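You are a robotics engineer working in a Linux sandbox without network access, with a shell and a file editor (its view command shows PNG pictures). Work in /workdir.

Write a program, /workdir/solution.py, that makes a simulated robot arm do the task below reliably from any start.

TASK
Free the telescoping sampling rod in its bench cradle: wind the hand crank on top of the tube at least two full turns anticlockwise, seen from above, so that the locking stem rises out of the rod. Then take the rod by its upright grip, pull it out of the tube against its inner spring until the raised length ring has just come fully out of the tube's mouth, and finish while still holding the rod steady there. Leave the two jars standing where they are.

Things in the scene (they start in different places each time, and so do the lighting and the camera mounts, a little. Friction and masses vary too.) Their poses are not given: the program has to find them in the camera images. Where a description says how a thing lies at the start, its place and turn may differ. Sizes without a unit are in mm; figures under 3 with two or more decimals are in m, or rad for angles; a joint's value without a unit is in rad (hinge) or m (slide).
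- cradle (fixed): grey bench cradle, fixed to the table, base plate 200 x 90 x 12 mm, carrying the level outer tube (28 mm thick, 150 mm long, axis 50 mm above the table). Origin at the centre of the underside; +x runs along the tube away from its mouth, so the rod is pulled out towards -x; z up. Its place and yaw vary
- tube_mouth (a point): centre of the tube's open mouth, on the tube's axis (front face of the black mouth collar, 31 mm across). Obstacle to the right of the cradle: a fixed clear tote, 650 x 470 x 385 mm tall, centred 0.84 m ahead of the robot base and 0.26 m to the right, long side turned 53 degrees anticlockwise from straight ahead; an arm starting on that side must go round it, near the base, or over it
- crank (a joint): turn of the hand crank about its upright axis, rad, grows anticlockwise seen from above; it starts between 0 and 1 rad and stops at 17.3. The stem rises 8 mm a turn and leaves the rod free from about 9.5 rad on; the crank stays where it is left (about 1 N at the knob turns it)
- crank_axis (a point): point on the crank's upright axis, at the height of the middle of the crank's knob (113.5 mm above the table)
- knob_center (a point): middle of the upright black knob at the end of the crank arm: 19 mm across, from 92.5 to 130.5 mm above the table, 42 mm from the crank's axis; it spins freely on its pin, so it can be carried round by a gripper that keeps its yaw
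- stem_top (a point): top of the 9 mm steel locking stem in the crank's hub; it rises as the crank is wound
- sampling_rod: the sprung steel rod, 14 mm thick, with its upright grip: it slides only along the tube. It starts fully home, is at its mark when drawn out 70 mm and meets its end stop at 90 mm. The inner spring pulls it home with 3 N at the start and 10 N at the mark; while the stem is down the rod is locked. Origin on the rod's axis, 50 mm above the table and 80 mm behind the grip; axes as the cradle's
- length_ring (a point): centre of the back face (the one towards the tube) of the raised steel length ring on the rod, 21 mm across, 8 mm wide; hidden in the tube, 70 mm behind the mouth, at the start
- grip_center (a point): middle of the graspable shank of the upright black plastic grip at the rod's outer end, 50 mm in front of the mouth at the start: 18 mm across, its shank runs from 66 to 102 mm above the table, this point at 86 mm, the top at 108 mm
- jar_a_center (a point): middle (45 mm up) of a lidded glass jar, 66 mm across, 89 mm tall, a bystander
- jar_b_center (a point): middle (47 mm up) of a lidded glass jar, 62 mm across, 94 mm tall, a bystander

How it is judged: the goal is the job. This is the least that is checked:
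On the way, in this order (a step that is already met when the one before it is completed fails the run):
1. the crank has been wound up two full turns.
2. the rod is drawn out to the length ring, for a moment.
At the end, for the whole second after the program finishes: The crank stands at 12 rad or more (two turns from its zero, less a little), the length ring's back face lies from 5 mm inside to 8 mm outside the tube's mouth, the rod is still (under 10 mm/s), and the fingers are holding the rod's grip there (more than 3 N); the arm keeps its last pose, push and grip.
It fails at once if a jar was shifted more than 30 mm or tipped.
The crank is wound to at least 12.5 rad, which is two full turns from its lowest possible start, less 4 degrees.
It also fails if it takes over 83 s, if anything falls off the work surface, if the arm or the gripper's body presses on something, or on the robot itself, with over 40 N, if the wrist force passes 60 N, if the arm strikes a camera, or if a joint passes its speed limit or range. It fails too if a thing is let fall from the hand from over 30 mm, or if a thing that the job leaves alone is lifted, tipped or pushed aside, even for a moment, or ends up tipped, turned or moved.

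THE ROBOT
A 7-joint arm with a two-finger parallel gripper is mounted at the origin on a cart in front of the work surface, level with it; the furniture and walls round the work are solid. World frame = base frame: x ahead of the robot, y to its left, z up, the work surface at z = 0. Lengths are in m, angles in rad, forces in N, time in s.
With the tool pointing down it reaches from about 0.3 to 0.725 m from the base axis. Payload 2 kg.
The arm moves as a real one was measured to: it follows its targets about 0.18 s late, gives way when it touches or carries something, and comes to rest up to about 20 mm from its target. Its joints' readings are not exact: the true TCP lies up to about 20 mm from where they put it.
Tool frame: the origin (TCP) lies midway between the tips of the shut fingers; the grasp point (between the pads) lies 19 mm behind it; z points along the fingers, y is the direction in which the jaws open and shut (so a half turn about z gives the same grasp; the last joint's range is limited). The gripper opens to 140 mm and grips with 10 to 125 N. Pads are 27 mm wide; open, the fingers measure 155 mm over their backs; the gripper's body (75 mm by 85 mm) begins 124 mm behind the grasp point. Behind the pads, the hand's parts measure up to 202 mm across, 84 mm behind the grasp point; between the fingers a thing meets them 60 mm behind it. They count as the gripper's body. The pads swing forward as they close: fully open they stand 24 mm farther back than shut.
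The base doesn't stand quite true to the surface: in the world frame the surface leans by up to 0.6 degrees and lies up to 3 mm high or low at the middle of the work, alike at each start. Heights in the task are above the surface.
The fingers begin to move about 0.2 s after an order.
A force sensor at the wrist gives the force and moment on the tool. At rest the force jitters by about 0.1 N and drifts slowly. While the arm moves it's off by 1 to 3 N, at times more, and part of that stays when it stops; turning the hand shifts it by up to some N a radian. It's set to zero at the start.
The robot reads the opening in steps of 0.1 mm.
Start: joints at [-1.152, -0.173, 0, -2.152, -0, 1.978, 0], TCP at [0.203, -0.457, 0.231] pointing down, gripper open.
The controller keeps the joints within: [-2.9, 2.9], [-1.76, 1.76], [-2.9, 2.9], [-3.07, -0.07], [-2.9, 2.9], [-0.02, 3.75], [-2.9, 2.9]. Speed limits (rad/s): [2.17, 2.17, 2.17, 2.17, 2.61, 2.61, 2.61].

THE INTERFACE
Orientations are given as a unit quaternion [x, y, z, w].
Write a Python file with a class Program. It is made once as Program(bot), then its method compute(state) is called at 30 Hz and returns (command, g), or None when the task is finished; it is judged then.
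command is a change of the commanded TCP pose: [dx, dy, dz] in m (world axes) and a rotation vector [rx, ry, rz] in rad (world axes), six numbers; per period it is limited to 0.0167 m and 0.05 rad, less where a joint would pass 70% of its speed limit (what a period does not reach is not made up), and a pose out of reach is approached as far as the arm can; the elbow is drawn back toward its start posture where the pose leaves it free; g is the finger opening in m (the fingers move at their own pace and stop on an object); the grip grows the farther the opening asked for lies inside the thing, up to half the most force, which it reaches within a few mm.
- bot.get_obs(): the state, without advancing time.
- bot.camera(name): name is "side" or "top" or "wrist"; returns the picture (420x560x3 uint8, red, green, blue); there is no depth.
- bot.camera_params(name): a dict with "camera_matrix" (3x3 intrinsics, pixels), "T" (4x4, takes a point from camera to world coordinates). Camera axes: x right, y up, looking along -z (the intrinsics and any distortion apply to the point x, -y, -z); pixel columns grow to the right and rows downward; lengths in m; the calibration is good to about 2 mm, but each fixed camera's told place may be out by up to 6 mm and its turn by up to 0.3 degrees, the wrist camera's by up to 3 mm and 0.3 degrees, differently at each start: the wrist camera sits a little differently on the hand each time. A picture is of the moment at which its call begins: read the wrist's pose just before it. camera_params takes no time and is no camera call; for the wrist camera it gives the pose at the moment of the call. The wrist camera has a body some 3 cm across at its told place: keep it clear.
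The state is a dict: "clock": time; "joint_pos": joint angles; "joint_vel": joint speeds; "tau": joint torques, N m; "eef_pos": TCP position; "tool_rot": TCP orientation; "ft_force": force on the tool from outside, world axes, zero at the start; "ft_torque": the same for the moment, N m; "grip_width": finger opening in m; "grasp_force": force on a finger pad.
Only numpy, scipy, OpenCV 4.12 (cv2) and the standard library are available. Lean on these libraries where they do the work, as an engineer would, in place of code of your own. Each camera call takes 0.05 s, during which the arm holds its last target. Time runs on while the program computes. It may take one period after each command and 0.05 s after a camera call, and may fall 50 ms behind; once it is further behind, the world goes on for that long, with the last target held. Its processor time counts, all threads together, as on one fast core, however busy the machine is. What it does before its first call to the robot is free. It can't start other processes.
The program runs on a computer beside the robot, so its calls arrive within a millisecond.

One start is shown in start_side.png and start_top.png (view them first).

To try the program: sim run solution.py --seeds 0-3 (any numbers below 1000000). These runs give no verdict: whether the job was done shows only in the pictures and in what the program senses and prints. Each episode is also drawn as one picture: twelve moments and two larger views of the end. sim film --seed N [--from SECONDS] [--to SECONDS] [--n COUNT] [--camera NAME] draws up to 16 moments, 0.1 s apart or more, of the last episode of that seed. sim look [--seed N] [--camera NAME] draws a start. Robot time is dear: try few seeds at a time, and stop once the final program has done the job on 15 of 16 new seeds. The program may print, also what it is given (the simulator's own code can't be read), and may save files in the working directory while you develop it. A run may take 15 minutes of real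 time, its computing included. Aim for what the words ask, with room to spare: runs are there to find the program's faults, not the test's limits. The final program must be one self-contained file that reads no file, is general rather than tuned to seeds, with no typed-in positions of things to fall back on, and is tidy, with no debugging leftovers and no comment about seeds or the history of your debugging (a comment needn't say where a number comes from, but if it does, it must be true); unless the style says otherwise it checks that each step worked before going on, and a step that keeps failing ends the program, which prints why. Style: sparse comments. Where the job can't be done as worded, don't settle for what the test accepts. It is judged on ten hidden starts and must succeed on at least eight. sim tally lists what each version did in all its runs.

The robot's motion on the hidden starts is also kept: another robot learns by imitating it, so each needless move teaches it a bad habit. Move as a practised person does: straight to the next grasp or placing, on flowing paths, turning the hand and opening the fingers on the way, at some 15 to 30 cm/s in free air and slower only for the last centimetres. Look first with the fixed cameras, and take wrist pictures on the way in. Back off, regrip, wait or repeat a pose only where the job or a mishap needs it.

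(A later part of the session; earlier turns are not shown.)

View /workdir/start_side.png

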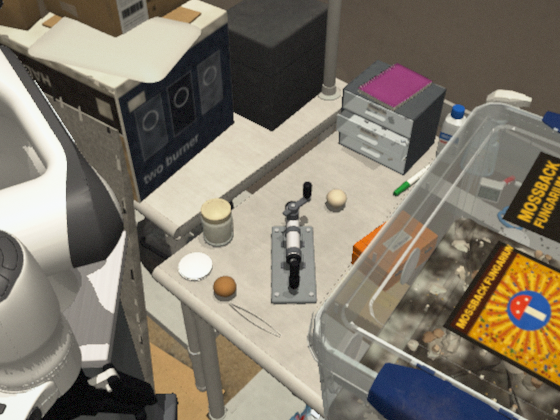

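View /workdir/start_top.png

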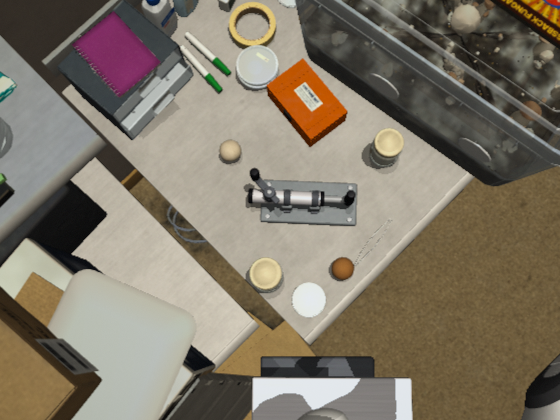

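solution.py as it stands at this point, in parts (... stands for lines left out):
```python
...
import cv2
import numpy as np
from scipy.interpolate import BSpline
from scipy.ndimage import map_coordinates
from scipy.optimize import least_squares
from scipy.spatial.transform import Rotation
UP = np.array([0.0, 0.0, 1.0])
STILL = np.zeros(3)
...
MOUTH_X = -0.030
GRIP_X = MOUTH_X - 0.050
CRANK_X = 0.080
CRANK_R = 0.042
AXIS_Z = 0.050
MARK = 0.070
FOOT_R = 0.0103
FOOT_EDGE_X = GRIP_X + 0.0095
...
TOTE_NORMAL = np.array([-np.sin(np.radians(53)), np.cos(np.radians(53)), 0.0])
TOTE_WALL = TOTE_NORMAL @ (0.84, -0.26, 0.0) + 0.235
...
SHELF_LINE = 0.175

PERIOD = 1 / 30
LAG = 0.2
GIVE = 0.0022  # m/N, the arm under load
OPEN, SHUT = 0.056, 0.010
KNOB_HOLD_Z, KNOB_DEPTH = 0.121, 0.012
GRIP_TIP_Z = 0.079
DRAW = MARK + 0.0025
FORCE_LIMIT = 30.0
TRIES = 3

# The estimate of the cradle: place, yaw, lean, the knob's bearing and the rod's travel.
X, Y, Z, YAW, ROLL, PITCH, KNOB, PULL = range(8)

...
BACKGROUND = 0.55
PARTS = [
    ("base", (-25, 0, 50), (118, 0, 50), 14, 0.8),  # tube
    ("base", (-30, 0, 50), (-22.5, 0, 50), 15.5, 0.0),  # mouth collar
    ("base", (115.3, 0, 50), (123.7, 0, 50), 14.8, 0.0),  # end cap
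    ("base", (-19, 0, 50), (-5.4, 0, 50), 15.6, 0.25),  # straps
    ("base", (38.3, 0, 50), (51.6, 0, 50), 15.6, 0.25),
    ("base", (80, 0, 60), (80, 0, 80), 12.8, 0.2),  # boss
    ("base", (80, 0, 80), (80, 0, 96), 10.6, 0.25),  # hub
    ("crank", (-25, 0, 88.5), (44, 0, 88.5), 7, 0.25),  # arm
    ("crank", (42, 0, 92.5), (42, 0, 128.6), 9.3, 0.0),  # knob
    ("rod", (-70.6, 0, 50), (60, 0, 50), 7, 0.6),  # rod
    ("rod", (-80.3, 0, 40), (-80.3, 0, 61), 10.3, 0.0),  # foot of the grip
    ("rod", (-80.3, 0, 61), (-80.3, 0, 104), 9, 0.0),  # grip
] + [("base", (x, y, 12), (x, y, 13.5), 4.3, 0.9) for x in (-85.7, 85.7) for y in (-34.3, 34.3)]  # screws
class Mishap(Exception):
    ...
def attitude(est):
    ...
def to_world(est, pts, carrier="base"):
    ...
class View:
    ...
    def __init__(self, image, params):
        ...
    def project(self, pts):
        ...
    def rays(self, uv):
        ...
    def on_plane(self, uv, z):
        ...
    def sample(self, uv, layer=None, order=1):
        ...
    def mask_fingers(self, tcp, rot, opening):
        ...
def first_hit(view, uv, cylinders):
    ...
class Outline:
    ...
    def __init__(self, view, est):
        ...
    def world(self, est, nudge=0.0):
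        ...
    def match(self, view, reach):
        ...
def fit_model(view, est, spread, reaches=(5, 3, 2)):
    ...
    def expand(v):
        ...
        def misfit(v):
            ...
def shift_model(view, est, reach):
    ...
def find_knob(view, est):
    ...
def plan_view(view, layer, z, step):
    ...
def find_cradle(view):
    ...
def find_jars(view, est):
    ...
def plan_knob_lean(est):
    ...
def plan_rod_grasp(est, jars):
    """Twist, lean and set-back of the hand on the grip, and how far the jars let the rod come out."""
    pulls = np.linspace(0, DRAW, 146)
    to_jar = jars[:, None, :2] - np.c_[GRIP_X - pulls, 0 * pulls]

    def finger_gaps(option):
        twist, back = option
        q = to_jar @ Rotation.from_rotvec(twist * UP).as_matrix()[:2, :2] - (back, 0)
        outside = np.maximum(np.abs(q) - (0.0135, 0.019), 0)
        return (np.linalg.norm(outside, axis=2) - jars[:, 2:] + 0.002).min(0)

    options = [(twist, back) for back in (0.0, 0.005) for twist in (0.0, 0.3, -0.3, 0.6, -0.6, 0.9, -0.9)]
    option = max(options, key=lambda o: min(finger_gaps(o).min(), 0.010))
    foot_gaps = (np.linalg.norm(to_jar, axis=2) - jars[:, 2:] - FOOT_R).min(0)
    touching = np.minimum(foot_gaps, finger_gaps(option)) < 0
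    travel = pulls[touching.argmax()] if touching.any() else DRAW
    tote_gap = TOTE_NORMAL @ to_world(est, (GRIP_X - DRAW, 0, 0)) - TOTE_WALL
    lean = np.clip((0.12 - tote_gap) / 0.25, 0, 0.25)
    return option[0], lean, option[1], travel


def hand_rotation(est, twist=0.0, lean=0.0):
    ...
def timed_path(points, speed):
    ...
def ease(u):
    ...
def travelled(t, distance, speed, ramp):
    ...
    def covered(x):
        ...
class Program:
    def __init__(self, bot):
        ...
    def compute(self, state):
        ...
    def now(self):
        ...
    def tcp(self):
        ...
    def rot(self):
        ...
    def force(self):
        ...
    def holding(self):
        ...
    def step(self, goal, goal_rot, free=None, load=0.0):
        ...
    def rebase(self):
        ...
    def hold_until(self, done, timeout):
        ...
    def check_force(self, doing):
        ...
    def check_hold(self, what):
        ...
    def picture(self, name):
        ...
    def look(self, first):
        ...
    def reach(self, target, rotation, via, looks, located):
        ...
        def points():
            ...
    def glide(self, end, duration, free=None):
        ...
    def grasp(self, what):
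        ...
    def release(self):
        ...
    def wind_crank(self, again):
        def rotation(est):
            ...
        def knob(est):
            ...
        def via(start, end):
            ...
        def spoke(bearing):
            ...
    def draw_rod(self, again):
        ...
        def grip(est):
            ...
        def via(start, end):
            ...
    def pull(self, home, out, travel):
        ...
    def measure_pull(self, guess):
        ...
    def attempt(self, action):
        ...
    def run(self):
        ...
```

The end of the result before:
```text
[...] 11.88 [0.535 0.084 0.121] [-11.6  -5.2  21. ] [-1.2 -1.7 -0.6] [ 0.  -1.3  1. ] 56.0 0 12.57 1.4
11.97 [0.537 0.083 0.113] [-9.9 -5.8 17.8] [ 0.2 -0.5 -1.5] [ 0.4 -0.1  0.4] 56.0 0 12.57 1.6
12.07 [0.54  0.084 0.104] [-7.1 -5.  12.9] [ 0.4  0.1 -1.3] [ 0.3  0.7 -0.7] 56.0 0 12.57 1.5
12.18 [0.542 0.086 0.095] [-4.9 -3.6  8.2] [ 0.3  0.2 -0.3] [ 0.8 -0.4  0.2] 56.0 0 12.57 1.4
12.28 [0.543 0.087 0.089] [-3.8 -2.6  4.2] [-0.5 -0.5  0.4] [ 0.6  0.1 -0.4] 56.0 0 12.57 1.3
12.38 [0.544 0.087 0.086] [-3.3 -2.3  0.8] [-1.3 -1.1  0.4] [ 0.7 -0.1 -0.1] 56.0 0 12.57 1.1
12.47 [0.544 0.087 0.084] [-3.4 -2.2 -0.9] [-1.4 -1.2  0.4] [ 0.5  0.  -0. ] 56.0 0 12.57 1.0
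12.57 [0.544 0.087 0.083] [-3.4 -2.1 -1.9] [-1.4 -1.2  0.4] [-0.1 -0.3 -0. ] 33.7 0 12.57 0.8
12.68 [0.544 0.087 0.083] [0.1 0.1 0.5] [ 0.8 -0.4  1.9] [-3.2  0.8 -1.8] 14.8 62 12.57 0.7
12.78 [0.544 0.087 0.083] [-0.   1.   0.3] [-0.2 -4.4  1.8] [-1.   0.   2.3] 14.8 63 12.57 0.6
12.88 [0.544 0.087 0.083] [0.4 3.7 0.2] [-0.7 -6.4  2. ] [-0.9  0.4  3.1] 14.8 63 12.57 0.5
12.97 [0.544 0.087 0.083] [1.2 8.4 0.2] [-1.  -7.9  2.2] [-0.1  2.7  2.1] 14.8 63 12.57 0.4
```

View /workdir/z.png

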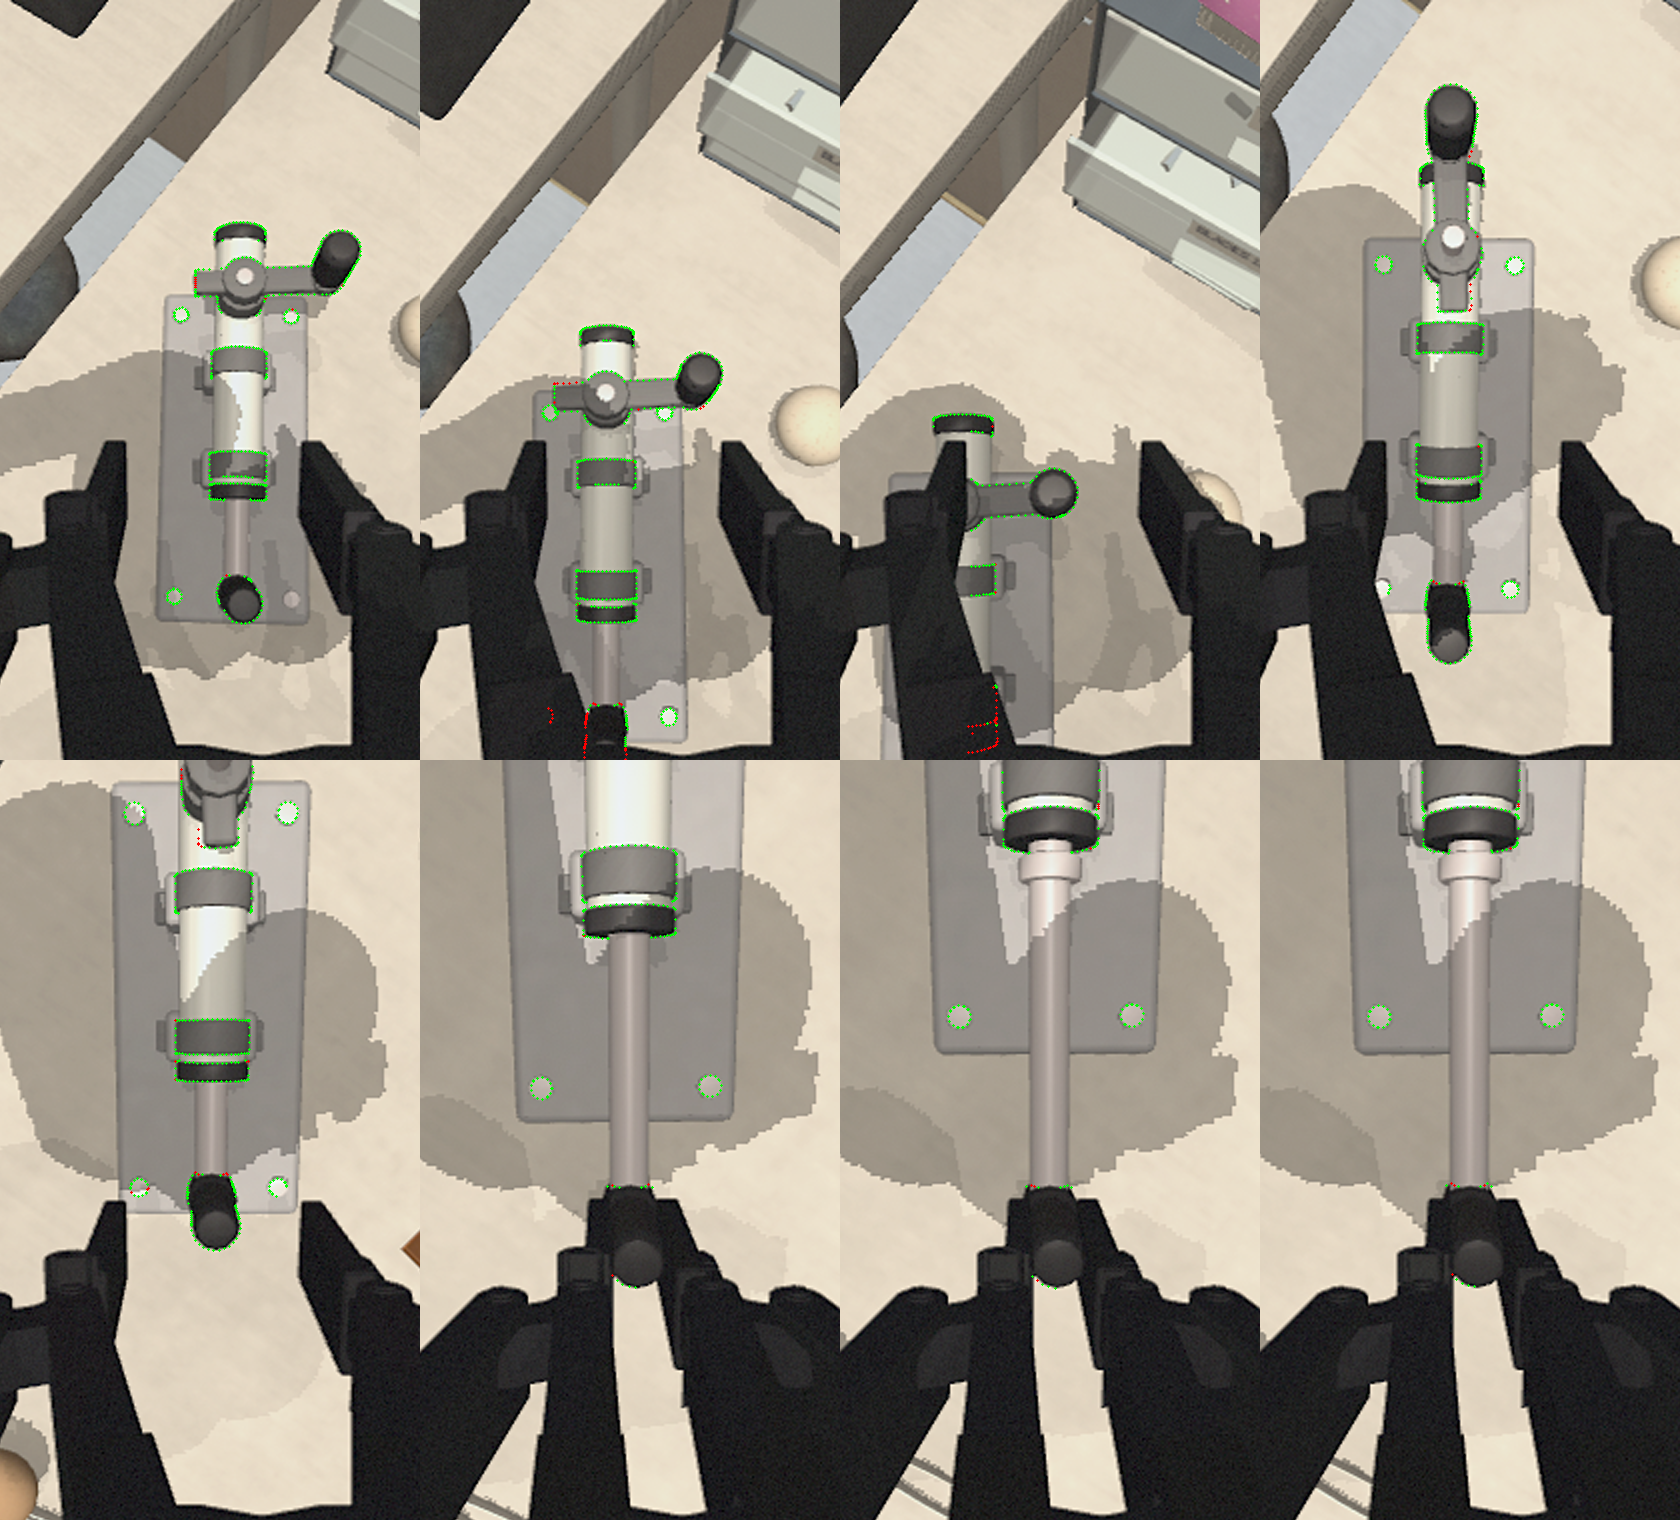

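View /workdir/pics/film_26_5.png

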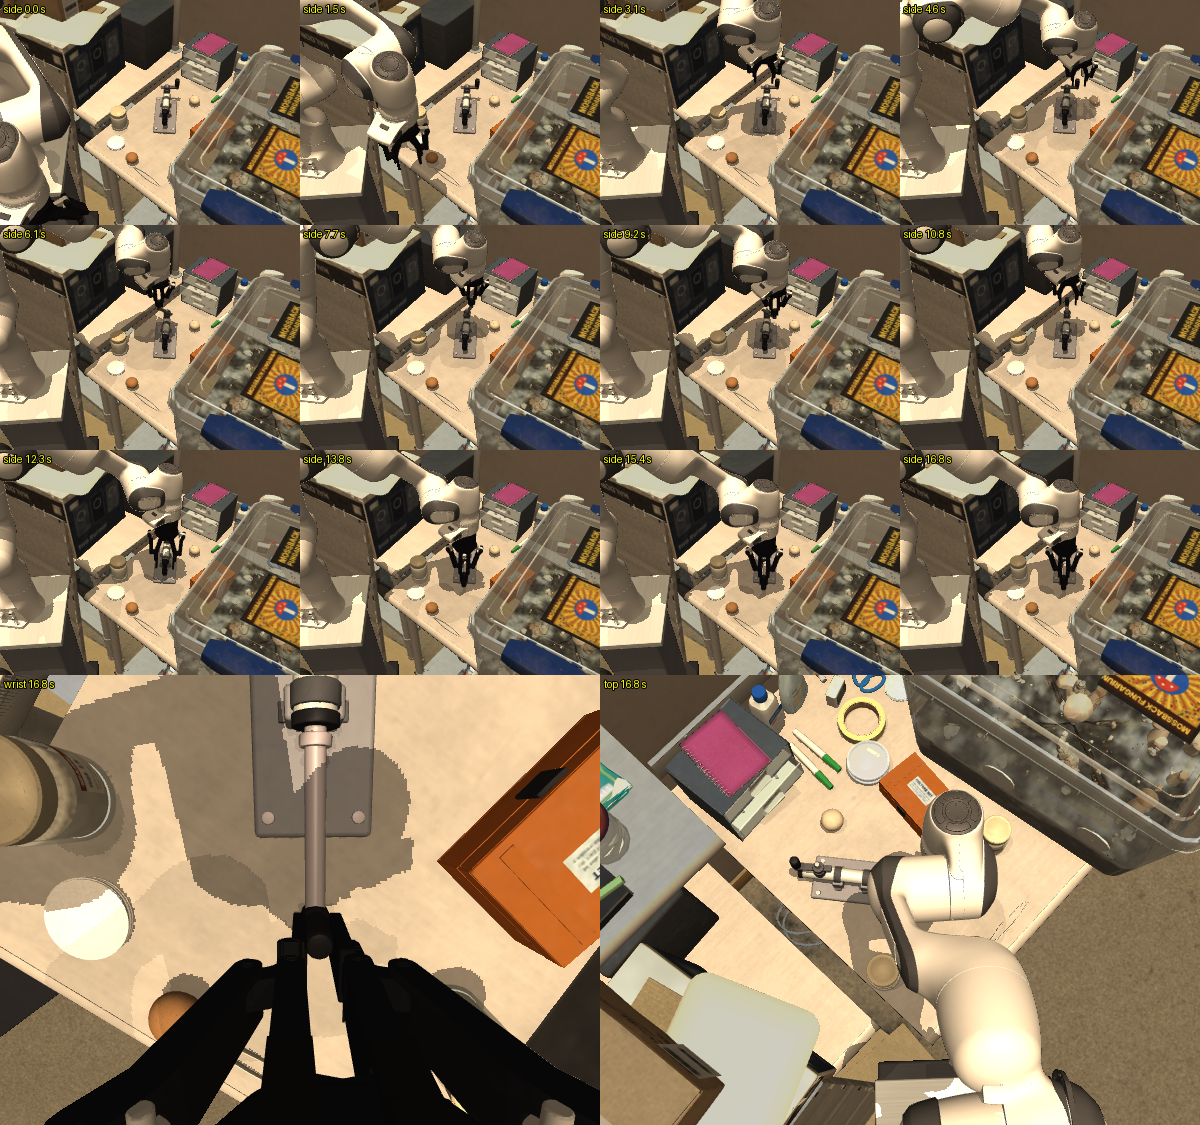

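```bash
cd /workdir; sed -i 's/DRAW = MARK + 0.0025/DRAW = MARK + 0.002/; s/np.linspace(0, DRAW, 146)/np.linspace(0, DRAW, 145)/' solution.py; cat solution.py devtail.py > dev.py; cp dev.py dev2.py; cat >> dev2.py <<'E'
    a=b=False
    def check_hold(s,what):
        if what=='knob' and not s.a and s.est[6]>3.8:s.a=True;raise Mishap('forced knob')
        if what=='grip' and not s.b and np.linalg.norm(s.force)>8:s.b=True;raise Mishap('forced grip')
        super().check_hold(what)
E
sim run dev.py --seeds 3-3; sim run dev2.py --seeds 9-9; sim tally; cat solution.py; python3 -m pyflakes solution.py
```

```text
seed 3: ran (17.03 s, 0.08 s of it while the program computed)
  peaks (forces smoothed over 0.04 s; joint_speed as a share of its limit): {'wrist_N': 14.47, 'joint_speed': 0.32}
  printed:
    knob t 3.95 lat 8.1 zmin 3.5 Fmax 2.0
    grip t 11.92 lat 6.2 zmin 6.9 Fmax 2.4
    pull 39.0 -> 38.2 at 13.65
    pull 64.6 -> 63.8 at 14.63
    Stopped: a jar stands in the rod's way; holding it 6.2 mm short of its mark
    pull 63.8 -> 63.4 at 15.68
    end 14.6 s; drift 0.0 mm, vmax 0.1 mm/s, grasp 63, q7max 1.85, Fmax 19.4 q [0.95, 0.89, 0.89, 0.85, 0.92, 0.9, 0.81, 0.72, 0.74]
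    /workdir/d/r_552_27.pkl [0.3   0.206 0.005 0.065] lean -0.00 behind 14 yaw 93
seed 3 drawn, picture: /workdir/pics/film_27_3.png
1 run
seed 9: ran (24.56 s, 0.19 s of it while the program computed)
  peaks (forces smoothed over 0.04 s; joint_speed as a share of its limit): {'wrist_N': 13.99, 'joint_speed': 0.24}
  printed:
    knob t 4.39 lat 7.2 zmin 7.0 Fmax 2.0
    Trying again: forced knob
    knob t 9.68 lat 9.5 zmin 8.1 Fmax 2.1
    grip t 15.57 lat 6.7 zmin 7.0 Fmax 2.5
    Trying again: forced grip
    grip t 19.98 lat 2.4 zmin 7.9 Fmax 2.3
    pull 43.4 -> 42.6 at 21.31
    pull 71.7 -> 71.5 at 22.16
    Wound 2.13 turns; holding the ring 1.5 mm out of the mouth.
    pull 71.5 -> 71.5 at 23.21
    end 22.2 s; drift 0.0 mm, vmax 0.1 mm/s, grasp 62, q7max 1.55, Fmax 24.4 q [0.98, 0.92, 0.9, 0.97, 0.57, 0.58, 0.67, 0.93, 0.95, 0.96, 0.94, 0.95, 0.92, 0.91]
    /workdir/d/r_506_155.pkl [0.    0.    0.    0.072] lean -0.33 behind 19 yaw 101
seed 9 drawn, picture: /workdir/pics/film_28_9.png
1 run
version 1, probe.py: 2 runs, on seeds 0-1; peak wrist force 0 N, highest fall 0 mm, largest shift of a thing to be left alone 0 mm
version 2, probe.py: 10 runs, on seeds 2-11; peak wrist force 0 N, highest fall 0 mm, largest shift of a thing to be left alone 0 mm
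version 3, probe2.py: 1 runs, on seeds 0; peak wrist force 1 N, highest fall 0 mm, largest shift of a thing to be left alone 0 mm
version 4, dev.py: 1 runs, on seeds 0; peak wrist force 11 N, highest fall 0 mm, largest shift of a thing to be left alone 0 mm
version 5, dev.py: 5 runs, on seeds 1-5; peak wrist force 35 N, highest fall 0 mm, largest shift of a thing to be left alone 0 mm
version 6, dev.py: 3 runs, on seeds 4-6; peak wrist force 21 N, highest fall 0 mm, largest shift of a thing to be left alone 0 mm
version 7, dev.py: 4 runs, on seeds 5-8; peak wrist force 13 N, highest fall 0 mm, largest shift of a thing to be left alone 0 mm
version 8, dev.py: 1 runs, on seeds 3; peak wrist force 14 N, highest fall 0 mm, largest shift of a thing to be left alone 0 mm
version 9, dev2.py: 1 runs, on seeds 9; peak wrist force 14 N, highest fall 0 mm, largest shift of a thing to be left alone 0 mm
The program as it stands hasn't run.
"""Wind the crank two turns, then draw the sampling rod out to its length ring and hold it there."""
import cv2
import numpy as np
from scipy.interpolate import BSpline
from scipy.ndimage import map_coordinates
from scipy.optimize import least_squares
from scipy.spatial.transform import Rotation

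UP = np.array([0.0, 0.0, 1.0])
STILL = np.zeros(3)

# Cradle geometry in its own frame.
MOUTH_X = -0.030
GRIP_X = MOUTH_X - 0.050
CRANK_X = 0.080
CRANK_R = 0.042
AXIS_Z = 0.050
MARK = 0.070
FOOT_R = 0.0103
FOOT_EDGE_X = GRIP_X + 0.0095

# The tote's near wall: its outward normal and its distance along that normal.
TOTE_NORMAL = np.array([-np.sin(np.radians(53)), np.cos(np.radians(53)), 0.0])
TOTE_WALL = TOTE_NORMAL @ (0.84, -0.26, 0.0) + 0.235
# Left of this line an upright hand brings the arm's wrist close to the overhead shelf.
SHELF_LINE = 0.175

PERIOD = 1 / 30
LAG = 0.2
GIVE = 0.0022  # m/N, the arm under load
OPEN, SHUT = 0.056, 0.010
KNOB_HOLD_Z, KNOB_DEPTH = 0.121, 0.012
GRIP_TIP_Z = 0.079
DRAW = MARK + 0.002
FORCE_LIMIT = 30.0
TRIES = 3

# The estimate of the cradle: place, yaw, lean, the knob's bearing and the rod's travel.
X, Y, Z, YAW, ROLL, PITCH, KNOB, PULL = range(8)

# Cylinders: carrier, two end points (mm), radius (mm), lightness.
BACKGROUND = 0.55
PARTS = [
    ("base", (-25, 0, 50), (118, 0, 50), 14, 0.8),  # tube
    ("base", (-30, 0, 50), (-22.5, 0, 50), 15.5, 0.0),  # mouth collar
    ("base", (115.3, 0, 50), (123.7, 0, 50), 14.8, 0.0),  # end cap
    ("base", (-19, 0, 50), (-5.4, 0, 50), 15.6, 0.25),  # straps
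    ("base", (38.3, 0, 50), (51.6, 0, 50), 15.6, 0.25),
    ("base", (80, 0, 60), (80, 0, 80), 12.8, 0.2),  # boss
    ("base", (80, 0, 80), (80, 0, 96), 10.6, 0.25),  # hub
    ("crank", (-25, 0, 88.5), (44, 0, 88.5), 7, 0.25),  # arm
    ("crank", (42, 0, 92.5), (42, 0, 128.6), 9.3, 0.0),  # knob
    ("rod", (-70.6, 0, 50), (60, 0, 50), 7, 0.6),  # rod
    ("rod", (-80.3, 0, 40), (-80.3, 0, 61), 10.3, 0.0),  # foot of the grip
    ("rod", (-80.3, 0, 61), (-80.3, 0, 104), 9, 0.0),  # grip
] + [("base", (x, y, 12), (x, y, 13.5), 4.3, 0.9) for x in (-85.7, 85.7) for y in (-34.3, 34.3)]  # screws


class Mishap(Exception):
    """A step that did not work."""


def attitude(est):
    return Rotation.from_euler("xyz", est[[ROLL, PITCH, YAW]])


def to_world(est, pts, carrier="base"):
    pts = np.asarray(pts, float)
    if carrier == "crank":
        pts = Rotation.from_rotvec(est[KNOB] * UP).apply(pts) + (CRANK_X, 0, 0)
    elif carrier == "rod":
        pts = pts - (est[PULL], 0, 0)
    return attitude(est).apply(pts) + est[:3]


class View:
    """A picture with the calibration it was taken with."""

    def __init__(self, image, params):
        self.image = image
        self.gray = np.sqrt(cv2.cvtColor(image, cv2.COLOR_RGB2GRAY).astype(np.float32))
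        self.K = np.asarray(params["camera_matrix"])
        self.eye = np.asarray(params["T"])[:3, 3]
        self.axes = np.asarray(params["T"])[:3, :3] * (1, -1, -1)
        self.clear = np.zeros(self.gray.shape, np.uint8)
        self.clear[3:-3, 3:-3] = 1

    def project(self, pts):
        q = (pts - self.eye) @ self.axes @ self.K.T
        return q[..., :2] / q[..., 2:]

    def rays(self, uv):
        d = np.c_[uv, np.ones(len(uv))] @ np.linalg.inv(self.K).T @ self.axes.T
        return d / np.linalg.norm(d, axis=1, keepdims=True)

    def on_plane(self, uv, z):
        d = self.rays(np.atleast_2d(uv))
        return self.eye + d * (z - self.eye[2]) / d[:, 2:]

    def sample(self, uv, layer=None, order=1):
        layer = self.gray if layer is None else layer
        return map_coordinates(layer, [uv[..., 1], uv[..., 0]], order=order, mode="nearest")

    def mask_fingers(self, tcp, rot, opening):
        tips = [(-0.017, s * (opening / 2 - 0.003), 0.002) for s in (1, -1)]
        (u0, v), (u1, _) = np.sort(self.project(tcp + rot.apply(tips)), axis=0).astype(int)
        self.clear[v:, :u0] = self.clear[v:, u1:] = self.clear[380:] = 0


def first_hit(view, uv, cylinders):
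    """Index of the cylinder seen at each pixel, -1 for none."""
    d = view.rays(uv)
    depths = [np.full(len(uv), 9.0)]
    for p0, p1, radius in cylinders:
        length = np.linalg.norm(p1 - p0)
        axis, o = (p1 - p0) / length, view.eye - p0
        da, oa = d @ axis + 1e-12, o @ axis
        a, b, c = 1 - da**2 + 1e-12, d @ o - da * oa, o @ o - oa**2 - radius**2
        root = np.sqrt(np.maximum(b * b - a * c, 0))
        caps = np.sort([-oa / da, (length - oa) / da], axis=0)
        near, far = np.maximum((-b - root) / a, caps[0]), np.minimum((-b + root) / a, caps[1])
        depths.append(np.where(near < far, near, np.inf))
    return np.argmin(depths, axis=0) - 1


class Outline:
    """Visible edge points of the model, with image normals pointing from dark to light."""

    def __init__(self, view, est):
        ends = [np.array(p[1:3]) / 1000 for p in PARTS]
        cylinders = [(*to_world(est, e, p[0]), p[3] / 1000) for e, p in zip(ends, PARTS)]
        pts, tangents, owner = [], [], []
        for i, ((p0, p1), (carrier, *_), (_, _, r)) in enumerate(zip(ends, PARTS, cylinders)):
            frame = to_world(est, np.vstack([np.zeros(3), np.eye(3)]), carrier)
            eye = (frame[1:] - frame[0]) @ (view.eye - frame[0]) - p0
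            length = np.linalg.norm(p1 - p0)
            axis = (p1 - p0) / length
            e1 = eye - (eye @ axis) * axis
            half = np.arccos(min(r / np.linalg.norm(e1), 1))
            e1 /= np.linalg.norm(e1)
            e2 = np.cross(axis, e1)
            a = np.linspace(0, 2 * np.pi, int(2 * np.pi * r / 0.002), endpoint=False)[:, None]
            for end in (p0, p1):
                pts.append(end + r * (np.cos(a) * e1 + np.sin(a) * e2))
                tangents.append(np.cos(a) * e2 - np.sin(a) * e1)
            along = p0 + np.arange(0.0015, length, 0.003)[:, None] * axis
            for s in (half, -half):
                pts.append(along + r * (np.cos(s) * e1 + np.sin(s) * e2))
                tangents.append(np.tile(axis, (len(along), 1)))
            owner += [i] * (2 * len(a) + 2 * len(along))
        self.pts, self.owner = np.vstack(pts), np.array(owner)
        self.carrier = np.array([p[0] for p in PARTS])[self.owner]
        world = self.world(est)
        uv = view.project(world)
        t = view.project(self.world(est, 1e-4 * np.vstack(tangents))) - uv
        n = t[:, ::-1] * (1, -1) / np.linalg.norm(t, axis=1, keepdims=True)
        close, wide = ([first_hit(view, uv + s * n, cylinders) for s in (k, -k)] for k in (0.15, 1.2))
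        shade = np.array([p[4] for p in PARTS] + [BACKGROUND])
        step = shade[close[0]] - shade[close[1]]
        keep = ((close[0] == self.owner) | (close[1] == self.owner)) & (np.abs(step) > 0.28)
        keep &= (close[0] == wide[0]) & (close[1] == wide[1]) & (view.sample(uv, view.clear, 0) > 0)
        self.pts, self.owner, self.carrier = self.pts[keep], self.owner[keep], self.carrier[keep]
        self.uv, self.normal = uv[keep], (n * np.sign(step)[:, None])[keep]

    def world(self, est, nudge=0.0):
        out = self.pts + nudge
        for carrier in ("base", "crank", "rod"):
            rows = self.carrier == carrier
            if rows.any():
                out[rows] = to_world(est, out[rows], carrier)
        return out

    def match(self, view, reach):
        """Offset along each normal to the image's edge, and whether one was found."""
        s = np.arange(-reach - 1, reach + 1.01, 0.25)
        profile = view.sample(self.uv[:, None] + s[:, None] * self.normal[:, None])
        rise, s = profile[:, 8:] - profile[:, :-8], s[4:-4]
        best = np.argmax(rise * np.exp(-0.5 * (s / reach) ** 2), axis=1)
        peak = rise[np.arange(len(best)), best]
        w = np.maximum(rise - 0.5 * peak[:, None], 0) * (np.abs(s - s[best, None]) < 1.3)
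        return (w @ s) / (w.sum(1) + 1e-9), peak > 0.9


def fit_model(view, est, spread, reaches=(5, 3, 2)):
    """Fit the model's edges to the picture; spread is the doubt in each entry of est (0 = fixed)."""
    spread = np.asarray(spread, float)
    free = spread > 0
    prior, u = est.copy(), np.zeros(free.sum())

    def expand(v):
        e = prior.copy()
        e[free] += v * spread[free]
        return e

    for reach in reaches:
        edges = Outline(view, expand(u))
        offset, found = edges.match(view, reach)
        if found.sum() < 25:
            return prior, 0.0

        def misfit(v):
            moved = view.project(edges.world(expand(v))) - edges.uv
            return ((moved * edges.normal).sum(1) - offset)[found]

        r0 = misfit(u)
        J = np.column_stack([(misfit(u + 1e-3 * e) - r0) / 1e-3 for e in np.eye(len(u))])
        u = u + least_squares(lambda d: np.r_[r0 + J @ d, 0.3 * (u + d)], 0 * u, loss="cauchy", f_scale=reach / 4).x
    return expand(u), np.sum(np.abs(misfit(u)) < 1.0) / len(found)


def shift_model(view, est, reach):
    """Slide the model over the picture to where its edges agree best."""
    edges = Outline(view, est)
    smooth = cv2.GaussianBlur(view.gray, (0, 0), 1.5)
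    padded = [np.pad(np.tanh(g) * view.clear, reach) for g in np.gradient(smooth)[::-1]]
    size = 2 * reach + 1
    score = np.zeros((size, size))
    for (u, v), n in zip(np.rint(edges.uv).astype(int), edges.normal):
        score += sum(k * g[v:v + size, u:u + size] for k, g in zip(n, padded))
    shift = np.array(cv2.minMaxLoc(score)[3]) - reach
    a, b = view.on_plane(edges.uv.mean(0) + np.outer((0, 1), shift), est[Z] + AXIS_Z)
    return est + np.r_[b - a, np.zeros(5)]


def find_knob(view, est):
    """Bearing of the knob: the darkest place on its circle."""
    bearings = np.radians(np.arange(-180, 180, 3))
    pts = [(CRANK_X + r * np.cos(b + s), r * np.sin(b + s), z) for b in bearings
           for r, z, s in ((0.02, 0.09, 0), (0.03, 0.09, 0), (CRANK_R, 0.10, 0), (CRANK_R, 0.125, 0),
                           (CRANK_R, 0.115, 0.14), (CRANK_R, 0.115, -0.14))]
    light = view.sample(view.project(to_world(est, pts))).reshape(len(bearings), -1)
    return bearings[np.argmin(light.sum(1))]


def plan_view(view, layer, z, step):
    """Resample a layer of the picture on a level grid over the arm's reach."""
    grid = np.dstack(np.meshgrid(np.arange(0.2, 0.85, step), np.arange(-0.4, 0.5, step)))
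    uv = view.project(np.dstack([grid, np.full(grid.shape[:2], z)])).astype(np.float32)
    return cv2.remap(layer, uv, None, cv2.INTER_LINEAR, borderMode=cv2.BORDER_REPLICATE), grid


def find_cradle(view):
    """Match the tube's light and dark bands at every yaw, then fit the model to the best matches."""
    step, n, middle = 0.003, 38, 0.017
    plan, grid = plan_view(view, cv2.blur(view.gray, (2, 2)), 0.058, step)
    u, v = np.meshgrid(*2 * [np.arange(-n, n + 1) * step])
    bands = [(-0.030, 0.120, 0.012, 0.6), (-0.070, -0.030, 0.006, 0.4), (-0.089, -0.071, 0.009, -1.5),
             (-0.030, -0.023, 0.014, -1.5), (0.115, 0.123, 0.014, -1.5), (-0.019, -0.006, 0.014, -0.7),
             (0.038, 0.051, 0.014, -0.7), (0.067, 0.093, 0.013, -0.7)]
    matches = []
    for yaw in np.radians(np.arange(0, 360, 5)):
        c, s = np.cos(yaw), np.sin(yaw)
        x, y = u * c + v * s + middle, v * c - u * s
        pattern = np.zeros(u.shape, np.float32)
        for x0, x1, half, weight in bands:
            pattern[(x > x0) & (x < x1) & (np.abs(y) < half)] = weight
        pattern[pattern != 0] -= pattern[pattern != 0].mean()
        _, score, _, (i, j) = cv2.minMaxLoc(cv2.matchTemplate(plan, pattern / np.abs(pattern).sum(), cv2.TM_CCORR))
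        matches.append((score, *(grid[j + n, i + n] - middle * np.array([c, s])), 0, yaw, 0, 0, 0, 0))
    for match in sorted(matches, reverse=True)[:8]:
        est = np.array(match[1:])
        est[KNOB] = find_knob(view, est)
        est, quality = fit_model(view, est, (0.01, 0.01, 0, 0.1, 0, 0, 0.2, 0), (3, 2, 2))
        if quality > 0.6:
            return est
    raise Mishap("the cradle is not to be seen in the top picture")


def find_jars(view, est):
    """The cream lids, as (x, y, radius of the jar) in the cradle's frame."""
    step = 0.001
    rgb = view.image.astype(np.float32)
    yellow = np.clip(2 * (rgb[..., 1] - rgb[..., 2]) + (rgb[..., 1] - rgb[..., 0]) + 40, 0, 255)
< truncated lines 314-330 >
...of the shelf all round the crank's circle."""
    leftmost = to_world(est, (CRANK_X, 0, 0))[1] + CRANK_R
    return -np.clip((leftmost - SHELF_LINE) / 0.31, 0, 0.42)


def plan_rod_grasp(est, jars):
    """Twist, lean and set-back of the hand on the grip, and how far the jars let the rod come out."""
    pulls = np.linspace(0, DRAW, 145)
    to_jar = jars[:, None, :2] - np.c_[GRIP_X - pulls, 0 * pulls]

    def finger_gaps(option):
        twist, back = option
        q = to_jar @ Rotation.from_rotvec(twist * UP).as_matrix()[:2, :2] - (back, 0)
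        outside = np.maximum(np.abs(q) - (0.0135, 0.019), 0)
        return (np.linalg.norm(outside, axis=2) - jars[:, 2:] + 0.002).min(0)

    options = [(twist, back) for back in (0.0, 0.005) for twist in (0.0, 0.3, -0.3, 0.6, -0.6, 0.9, -0.9)]
    option = max(options, key=lambda o: min(finger_gaps(o).min(), 0.010))
    foot_gaps = (np.linalg.norm(to_jar, axis=2) - jars[:, 2:] - FOOT_R).min(0)
    touching = np.minimum(foot_gaps, finger_gaps(option)) < 0
    travel = pulls[touching.argmax()] if touching.any() else DRAW
    tote_gap = TOTE_NORMAL @ to_world(est, (GRIP_X - DRAW, 0, 0)) - TOTE_WALL
    lean = np.clip((0.12 - tote_gap) / 0.25, 0, 0.25)
    return option[0], lean, option[1], travel


def hand_rotation(est, twist=0.0, lean=0.0):
    """Pointing down, jaws across the tube, the camera over the tube's closed end."""
    return attitude(est) * Rotation.from_euler("ZY", (twist, np.pi + lean))


def timed_path(points, speed):
    """Times, and the weights of the control points at those times, for a smooth run along their spline."""
    n = len(points)
    k = min(3, n - 1)
    knots = np.r_[np.zeros(k), np.linspace(0, 1, n - k + 1), np.ones(k)]
    weights = BSpline(knots, np.eye(n), k)(np.linspace(0, 1, 300))
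    ds = np.linalg.norm(np.diff(weights @ points, axis=0), axis=1) + 1e-9
    s = np.cumsum(ds) - ds / 2
    v = np.minimum(np.minimum(speed, np.sqrt(1.2 * s)), 0.025 + 1.9 * (ds.sum() - s))
    return np.r_[0, np.cumsum(ds / v)], weights


def ease(u):
    u = np.clip(u, 0, 1)
    return u * u * (3 - 2 * u)


def travelled(t, distance, speed, ramp):
    """Distance covered at time t of a move with smooth ramps; it ends at distance / speed + ramp."""
    def covered(x):
        u = np.clip(x / ramp, 0, 1)
        return ramp * u**3 * (1 - u / 2) + max(x - ramp, 0)

    return speed * (covered(t) - covered(t - distance / speed))


class Program:
    def __init__(self, bot):
        self.bot = bot
        self.state = bot.get_obs()
        self.goal = self.sent = self.tcp
        self.goal_rot = self.sent_rot = self.rot
        self.trim = np.zeros(6)
        self.push = np.zeros(3)
        self.behind = 0.0
        self.history = [np.r_[self.now, self.goal, self.goal_rot.as_quat()]]
        self.rest_force = np.zeros(3)
        self.opening = OPEN
        self.est = None
        self.knob_lean = self.rod_plan = None
        self.first_bearing = None
        self.script = self.run()

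    def compute(self, state):
        self.state = state
        try:
            return next(self.script, None)
        except Mishap as why:
            print("Stopped:", why)
            return None

    @property
    def now(self):
        return self.state["clock"]

    @property
    def tcp(self):
        return np.array(self.state["eef_pos"])

    @property
    def rot(self):
        return Rotation.from_quat(self.state["tool_rot"])

    @property
    def force(self):
        return np.array(self.state["ft_force"]) - self.rest_force

    @property
    def holding(self):
        return self.state["grasp_force"] > 8 and 0.012 < self.state["grip_width"] < 0.026

    def step(self, goal, goal_rot, free=None, load=0.0):
        """One command. Feedback removes the arm's tracking error; while the hand holds something it
        does so only along the direction `free`, and yields to force across it."""
        self.goal, self.goal_rot = goal, goal_rot
        self.history = self.history[-20:] + [np.r_[self.now, goal, goal_rot.as_quat()]]
        past = np.array(self.history)
        then = self.now - LAG + np.array([-0.04, 0, 0.04])
        error = np.array([np.interp(then, past[:, 0], column).mean() for column in past.T[1:4]]) - self.tcp
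        due_rot = Rotation.from_quat(past[np.abs(past[:, 0] - then[1]).argmin(), 4:])
        rate = 1.5 * np.r_[error, (due_rot * self.rot.inv()).as_rotvec()]
        self.behind = np.linalg.norm(error)
        if free is None:
            self.push += 0.5 * (0.4 * error - self.push)
        else:
            across = self.force - (self.force @ free) * free
            across *= max(0.0, 1 - 2.0 / (np.linalg.norm(across) + 1e-9))
            rate[:3] = 2.2 * (error @ free) * free + 0.0015 * across
            self.push += 0.5 * ((0.5 * error @ free + GIVE * load) * free - self.push)
        self.trim = np.clip(self.trim + rate * PERIOD, *np.outer((-1, 1), [0.035] * 3 + [0.08] * 3))
        move = goal + self.trim[:3] + self.push - self.sent
        turn = (Rotation.from_rotvec(self.trim[3:]) * goal_rot * self.sent_rot.inv()).as_rotvec()
        move *= min(1, 0.013 / (np.linalg.norm(move) + 1e-9))
        turn *= min(1, 0.04 / (np.linalg.norm(turn) + 1e-9))
        self.sent, self.sent_rot = self.sent + move, Rotation.from_rotvec(turn) * self.sent_rot
        return np.r_[move, turn], self.opening

    def rebase(self):
        """Take the present place as the goal, dropping what feedback has built up."""
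        self.goal = self.tcp
        self.history = [np.r_[self.now, self.goal, self.goal_rot.as_quat()]]
        self.trim[:3] = 0.5 * (self.sent - self.goal)
        self.push = self.trim[:3].copy()

    def hold_until(self, done, timeout):
        end = self.now + timeout
        while not done() and self.now < end:
            yield self.step(self.goal, self.goal_rot, STILL)
        return done()

    def check_force(self, doing):
        if np.linalg.norm(self.force) > FORCE_LIMIT:
            raise Mishap(f"too much force while {doing}")

    def check_hold(self, what):
        self.check_force(f"holding the {what}")
        if not self.holding:
            raise Mishap(f"the {what} slipped out")

    def picture(self, name):
        self.state = self.bot.get_obs()
        params = self.bot.camera_params(name)
        view = View(self.bot.camera(name), params)
        if name == "wrist":
            view.mask_fingers(self.tcp, self.rot, self.state["grip_width"])
        return view

    def look(self, first):
        """Correct the estimate from a wrist picture, which puts it in the arm's own readings."""
        view = self.picture("wrist")
        if first:
            est, quality = fit_model(view, shift_model(view, self.est, 50), (0.01, 0.01, 0.01, 0.04, 0.015, 0.015, 0.1, 0))
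        else:
            est, quality = fit_model(view, shift_model(view, self.est, 10), (0.004, 0.004, 0.003, 0.01, 0.004, 0.004, 0.05, 0), (3, 2))
        if quality > 0.55:
            self.est = est
        return quality > 0.55

    def reach(self, target, rotation, via, looks, located):
        """Sweep through via(start, end) onto target(est), taking wrist pictures at the given distances."""
        start, start_rot = self.goal, self.goal_rot
        aim = self.est.copy()

        def points():
            return np.array([start, *via(start, target(aim)), target(aim)])

        times, weights = timed_path(points(), 0.27)
        self.behind = 0.0
        looks, began, seen = list(looks), self.now - PERIOD, False
        while True:
            left = self.tcp - target(self.est)
            if looks and np.linalg.norm(left) < looks[0]:
                looks.pop(0)
                seen |= self.look(not (located or seen))
            if not (looks or seen):
                raise Mishap("the wrist camera did not find the cradle")
            self.check_force("reaching")
            if self.behind > 0.045:
                raise Mishap("something holds the arm back")
            t = self.now - began
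            if t > times[-1] - 0.1 and np.linalg.norm(left[:2]) < 0.0065 and abs(left[2]) < 0.007:
                return
            if t > times[-1] + 2:
                raise Mishap("the hand did not arrive")
            aim += 0.2 * (self.est - aim)
            w = np.array([np.interp(t, times, column) for column in weights.T])
            swing = (rotation(aim) * start_rot.inv()).as_rotvec() * ease(t / (0.7 * times[-1]))
            yield self.step(w @ points(), Rotation.from_rotvec(swing) * start_rot)

    def glide(self, end, duration, free=None):
        start, began = self.goal, self.now
        while self.now - began < duration + LAG:
            yield self.step(start + ease((self.now - began) / duration) * (end - start), self.goal_rot, free)

    def grasp(self, what):
        self.rest_force = np.array(self.state["ft_force"])
        self.opening = SHUT
        if not (yield from self.hold_until(lambda: self.holding, 1.5)):
            raise Mishap(f"the fingers missed the {what}")
        self.rebase()

    def release(self):
        self.opening = OPEN
        yield from self.hold_until(lambda: self.state["grip_width"] > 0.026, 1.0)
        self.rebase()

    def wind_crank(self, again):
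        def rotation(est):
            return hand_rotation(est, 0.0, self.knob_lean)

        def knob(est):
            return to_world(est, (CRANK_R, 0, KNOB_HOLD_Z), "crank") + rotation(est).apply(KNOB_DEPTH * UP)

        def via(start, end):
            return end + 0.4 * (start - end) * (1, 1, 0) + 0.115 * UP, end + 0.095 * UP, end + 0.057 * UP

        yield from self.reach(knob, rotation, via, (0.17, 0.11, 0.06), False)
        yield from self.grasp("knob")
        frame, first = attitude(self.est), self.est[KNOB]
        if self.first_bearing is None:
            self.first_bearing = first
        # Ending in line with the tube lets the raised stem pass between the open fingers afterwards.
        last = 4 * np.pi + max(self.first_bearing + 0.4, -0.05)

        def spoke(bearing):
            return frame.apply((np.cos(bearing), np.sin(bearing), 0))

        # The fingers have centred the hand on the knob, so the circle starts where the hand now is.
        centre = self.tcp - CRANK_R * spoke(first)
        turn, rate, ramp, began = last + 0.25 - first, 3.0, 0.5, self.now - PERIOD
        while self.est[KNOB] < last:
            t = self.now - began
            self.check_hold("knob")
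            overtime = max(0.0, t - turn / rate - ramp)
            if overtime > 2:
                raise Mishap("the crank is stuck")
            x, y, _ = frame.inv().apply(self.tcp - centre)
            self.est[KNOB] += (np.arctan2(y, x) - self.est[KNOB] + np.pi) % (2 * np.pi) - np.pi
            goal = centre + CRANK_R * spoke(first + travelled(t, turn, rate, ramp) + 0.4 * overtime)
            yield self.step(goal, self.goal_rot, STILL)
        yield from self.release()

    def draw_rod(self, again):
        twist, lean, back, travel = self.rod_plan

        def grip(est):
            return to_world(est, (GRIP_X + back * np.cos(twist), back * np.sin(twist), GRIP_TIP_Z))

        def via(start, end):
            return start + 0.15 * (end - start) * (1, 1, 0) + 0.04 * UP, end + 0.085 * UP, end + 0.045 * UP

        yield from self.reach(grip, lambda est: hand_rotation(est, twist, lean), via, (0.11, 0.055), not again)
        yield from self.grasp("grip")
        home, out = self.tcp, attitude(self.est).apply((-1, 0, 0))
        try:
            return (yield from self.pull(home, out, travel))
        except Mishap:
            if self.holding:
                yield from self.glide(home, 1.0, out)
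            raise

    def pull(self, home, out, travel):
        speed, ramp = 0.09 if travel == DRAW else 0.045, 0.6
        slip, looked, resting, began = 0.0, False, [], self.now - PERIOD
        while self.now - began < 8:
            self.check_hold("grip")
            t = self.now - began
            drawn = (self.tcp - home) @ out - slip
            low, high = (-0.0015, 0.003) if resting else (-0.0005, 0.002)
            at_mark = low < drawn - travel < high and t > travel / speed + ramp
            resting = resting[-9:] + [self.tcp] if at_mark else []
            still = len(resting) == 10 and np.linalg.norm(np.ptp(resting, axis=0)) < 0.0008
            if still or (not looked and drawn > 0.6 * travel):
                seen = self.measure_pull(drawn)
                if still and low < seen - travel < high:
                    return seen
                slip, looked = slip + drawn - seen, True
            if resting:
                yield np.zeros(6), self.opening
            else:
                due = travelled(self.now - began, travel, speed, ramp)
                spring = 3 * ease(t / 0.2) + 7 * due / MARK
                yield self.step(home + (due + slip) * out, self.goal_rot, out, spring)
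        raise Mishap("the rod does not come to its mark")

    def measure_pull(self, guess):
        """The rod's travel, from where the bright rod meets the grip's black foot in a wrist picture."""
        est = self.est.copy()
        est[PULL] = guess
        view = self.picture("wrist")
        est, quality = fit_model(view, est, (0.004, 0.004, 0.002, 0.01, 0.003, 0.003, 0, 0), (6, 3, 2))
        pulls = guess + np.arange(-0.008, 0.008, 0.0002)
        lines = [[(FOOT_EDGE_X - p, y, AXIS_Z + 0.007) for p in pulls] for y in (-0.002, 0, 0.002)]
        light = np.mean([view.sample(view.project(to_world(est, pts))) ** 2 for pts in lines], axis=0)
        drop = (light[:-8] - light[8:]) / (light[:-8] + light[8:] + 40)
        if quality > 0.5 and drop.max() > 0.1:
            return pulls[4 + drop.argmax()]
        if np.linalg.norm(self.force) < 4:
            raise Mishap("the rod can neither be seen nor felt")
        return guess

    def attempt(self, action):
        for n in range(TRIES):
            try:
                return (yield from action(n > 0))
            except Mishap as why:
                if n == TRIES - 1:
                    raise
                print("Trying again:", why)
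                yield from self.release()
                yield from self.glide(np.r_[self.goal[:2], 0.19], 0.8)

    def run(self):
        view = self.picture("top")
        self.est = find_cradle(view)
        self.knob_lean = plan_knob_lean(self.est)
        self.rod_plan = plan_rod_grasp(self.est, find_jars(view, self.est))
        yield self.step(self.goal, self.goal_rot)
        yield from self.attempt(self.wind_crank)
        turns = (self.est[KNOB] - self.first_bearing) / (2 * np.pi)
        drawn = yield from self.attempt(self.draw_rod)
        if drawn < MARK:
            raise Mishap(f"a jar stands in the rod's way; holding it {1000 * (MARK - drawn):.1f} mm short of its mark")
        print(f"Wound {turns:.2f} turns; holding the ring {1000 * (drawn - MARK):.1f} mm out of the mouth.")
```

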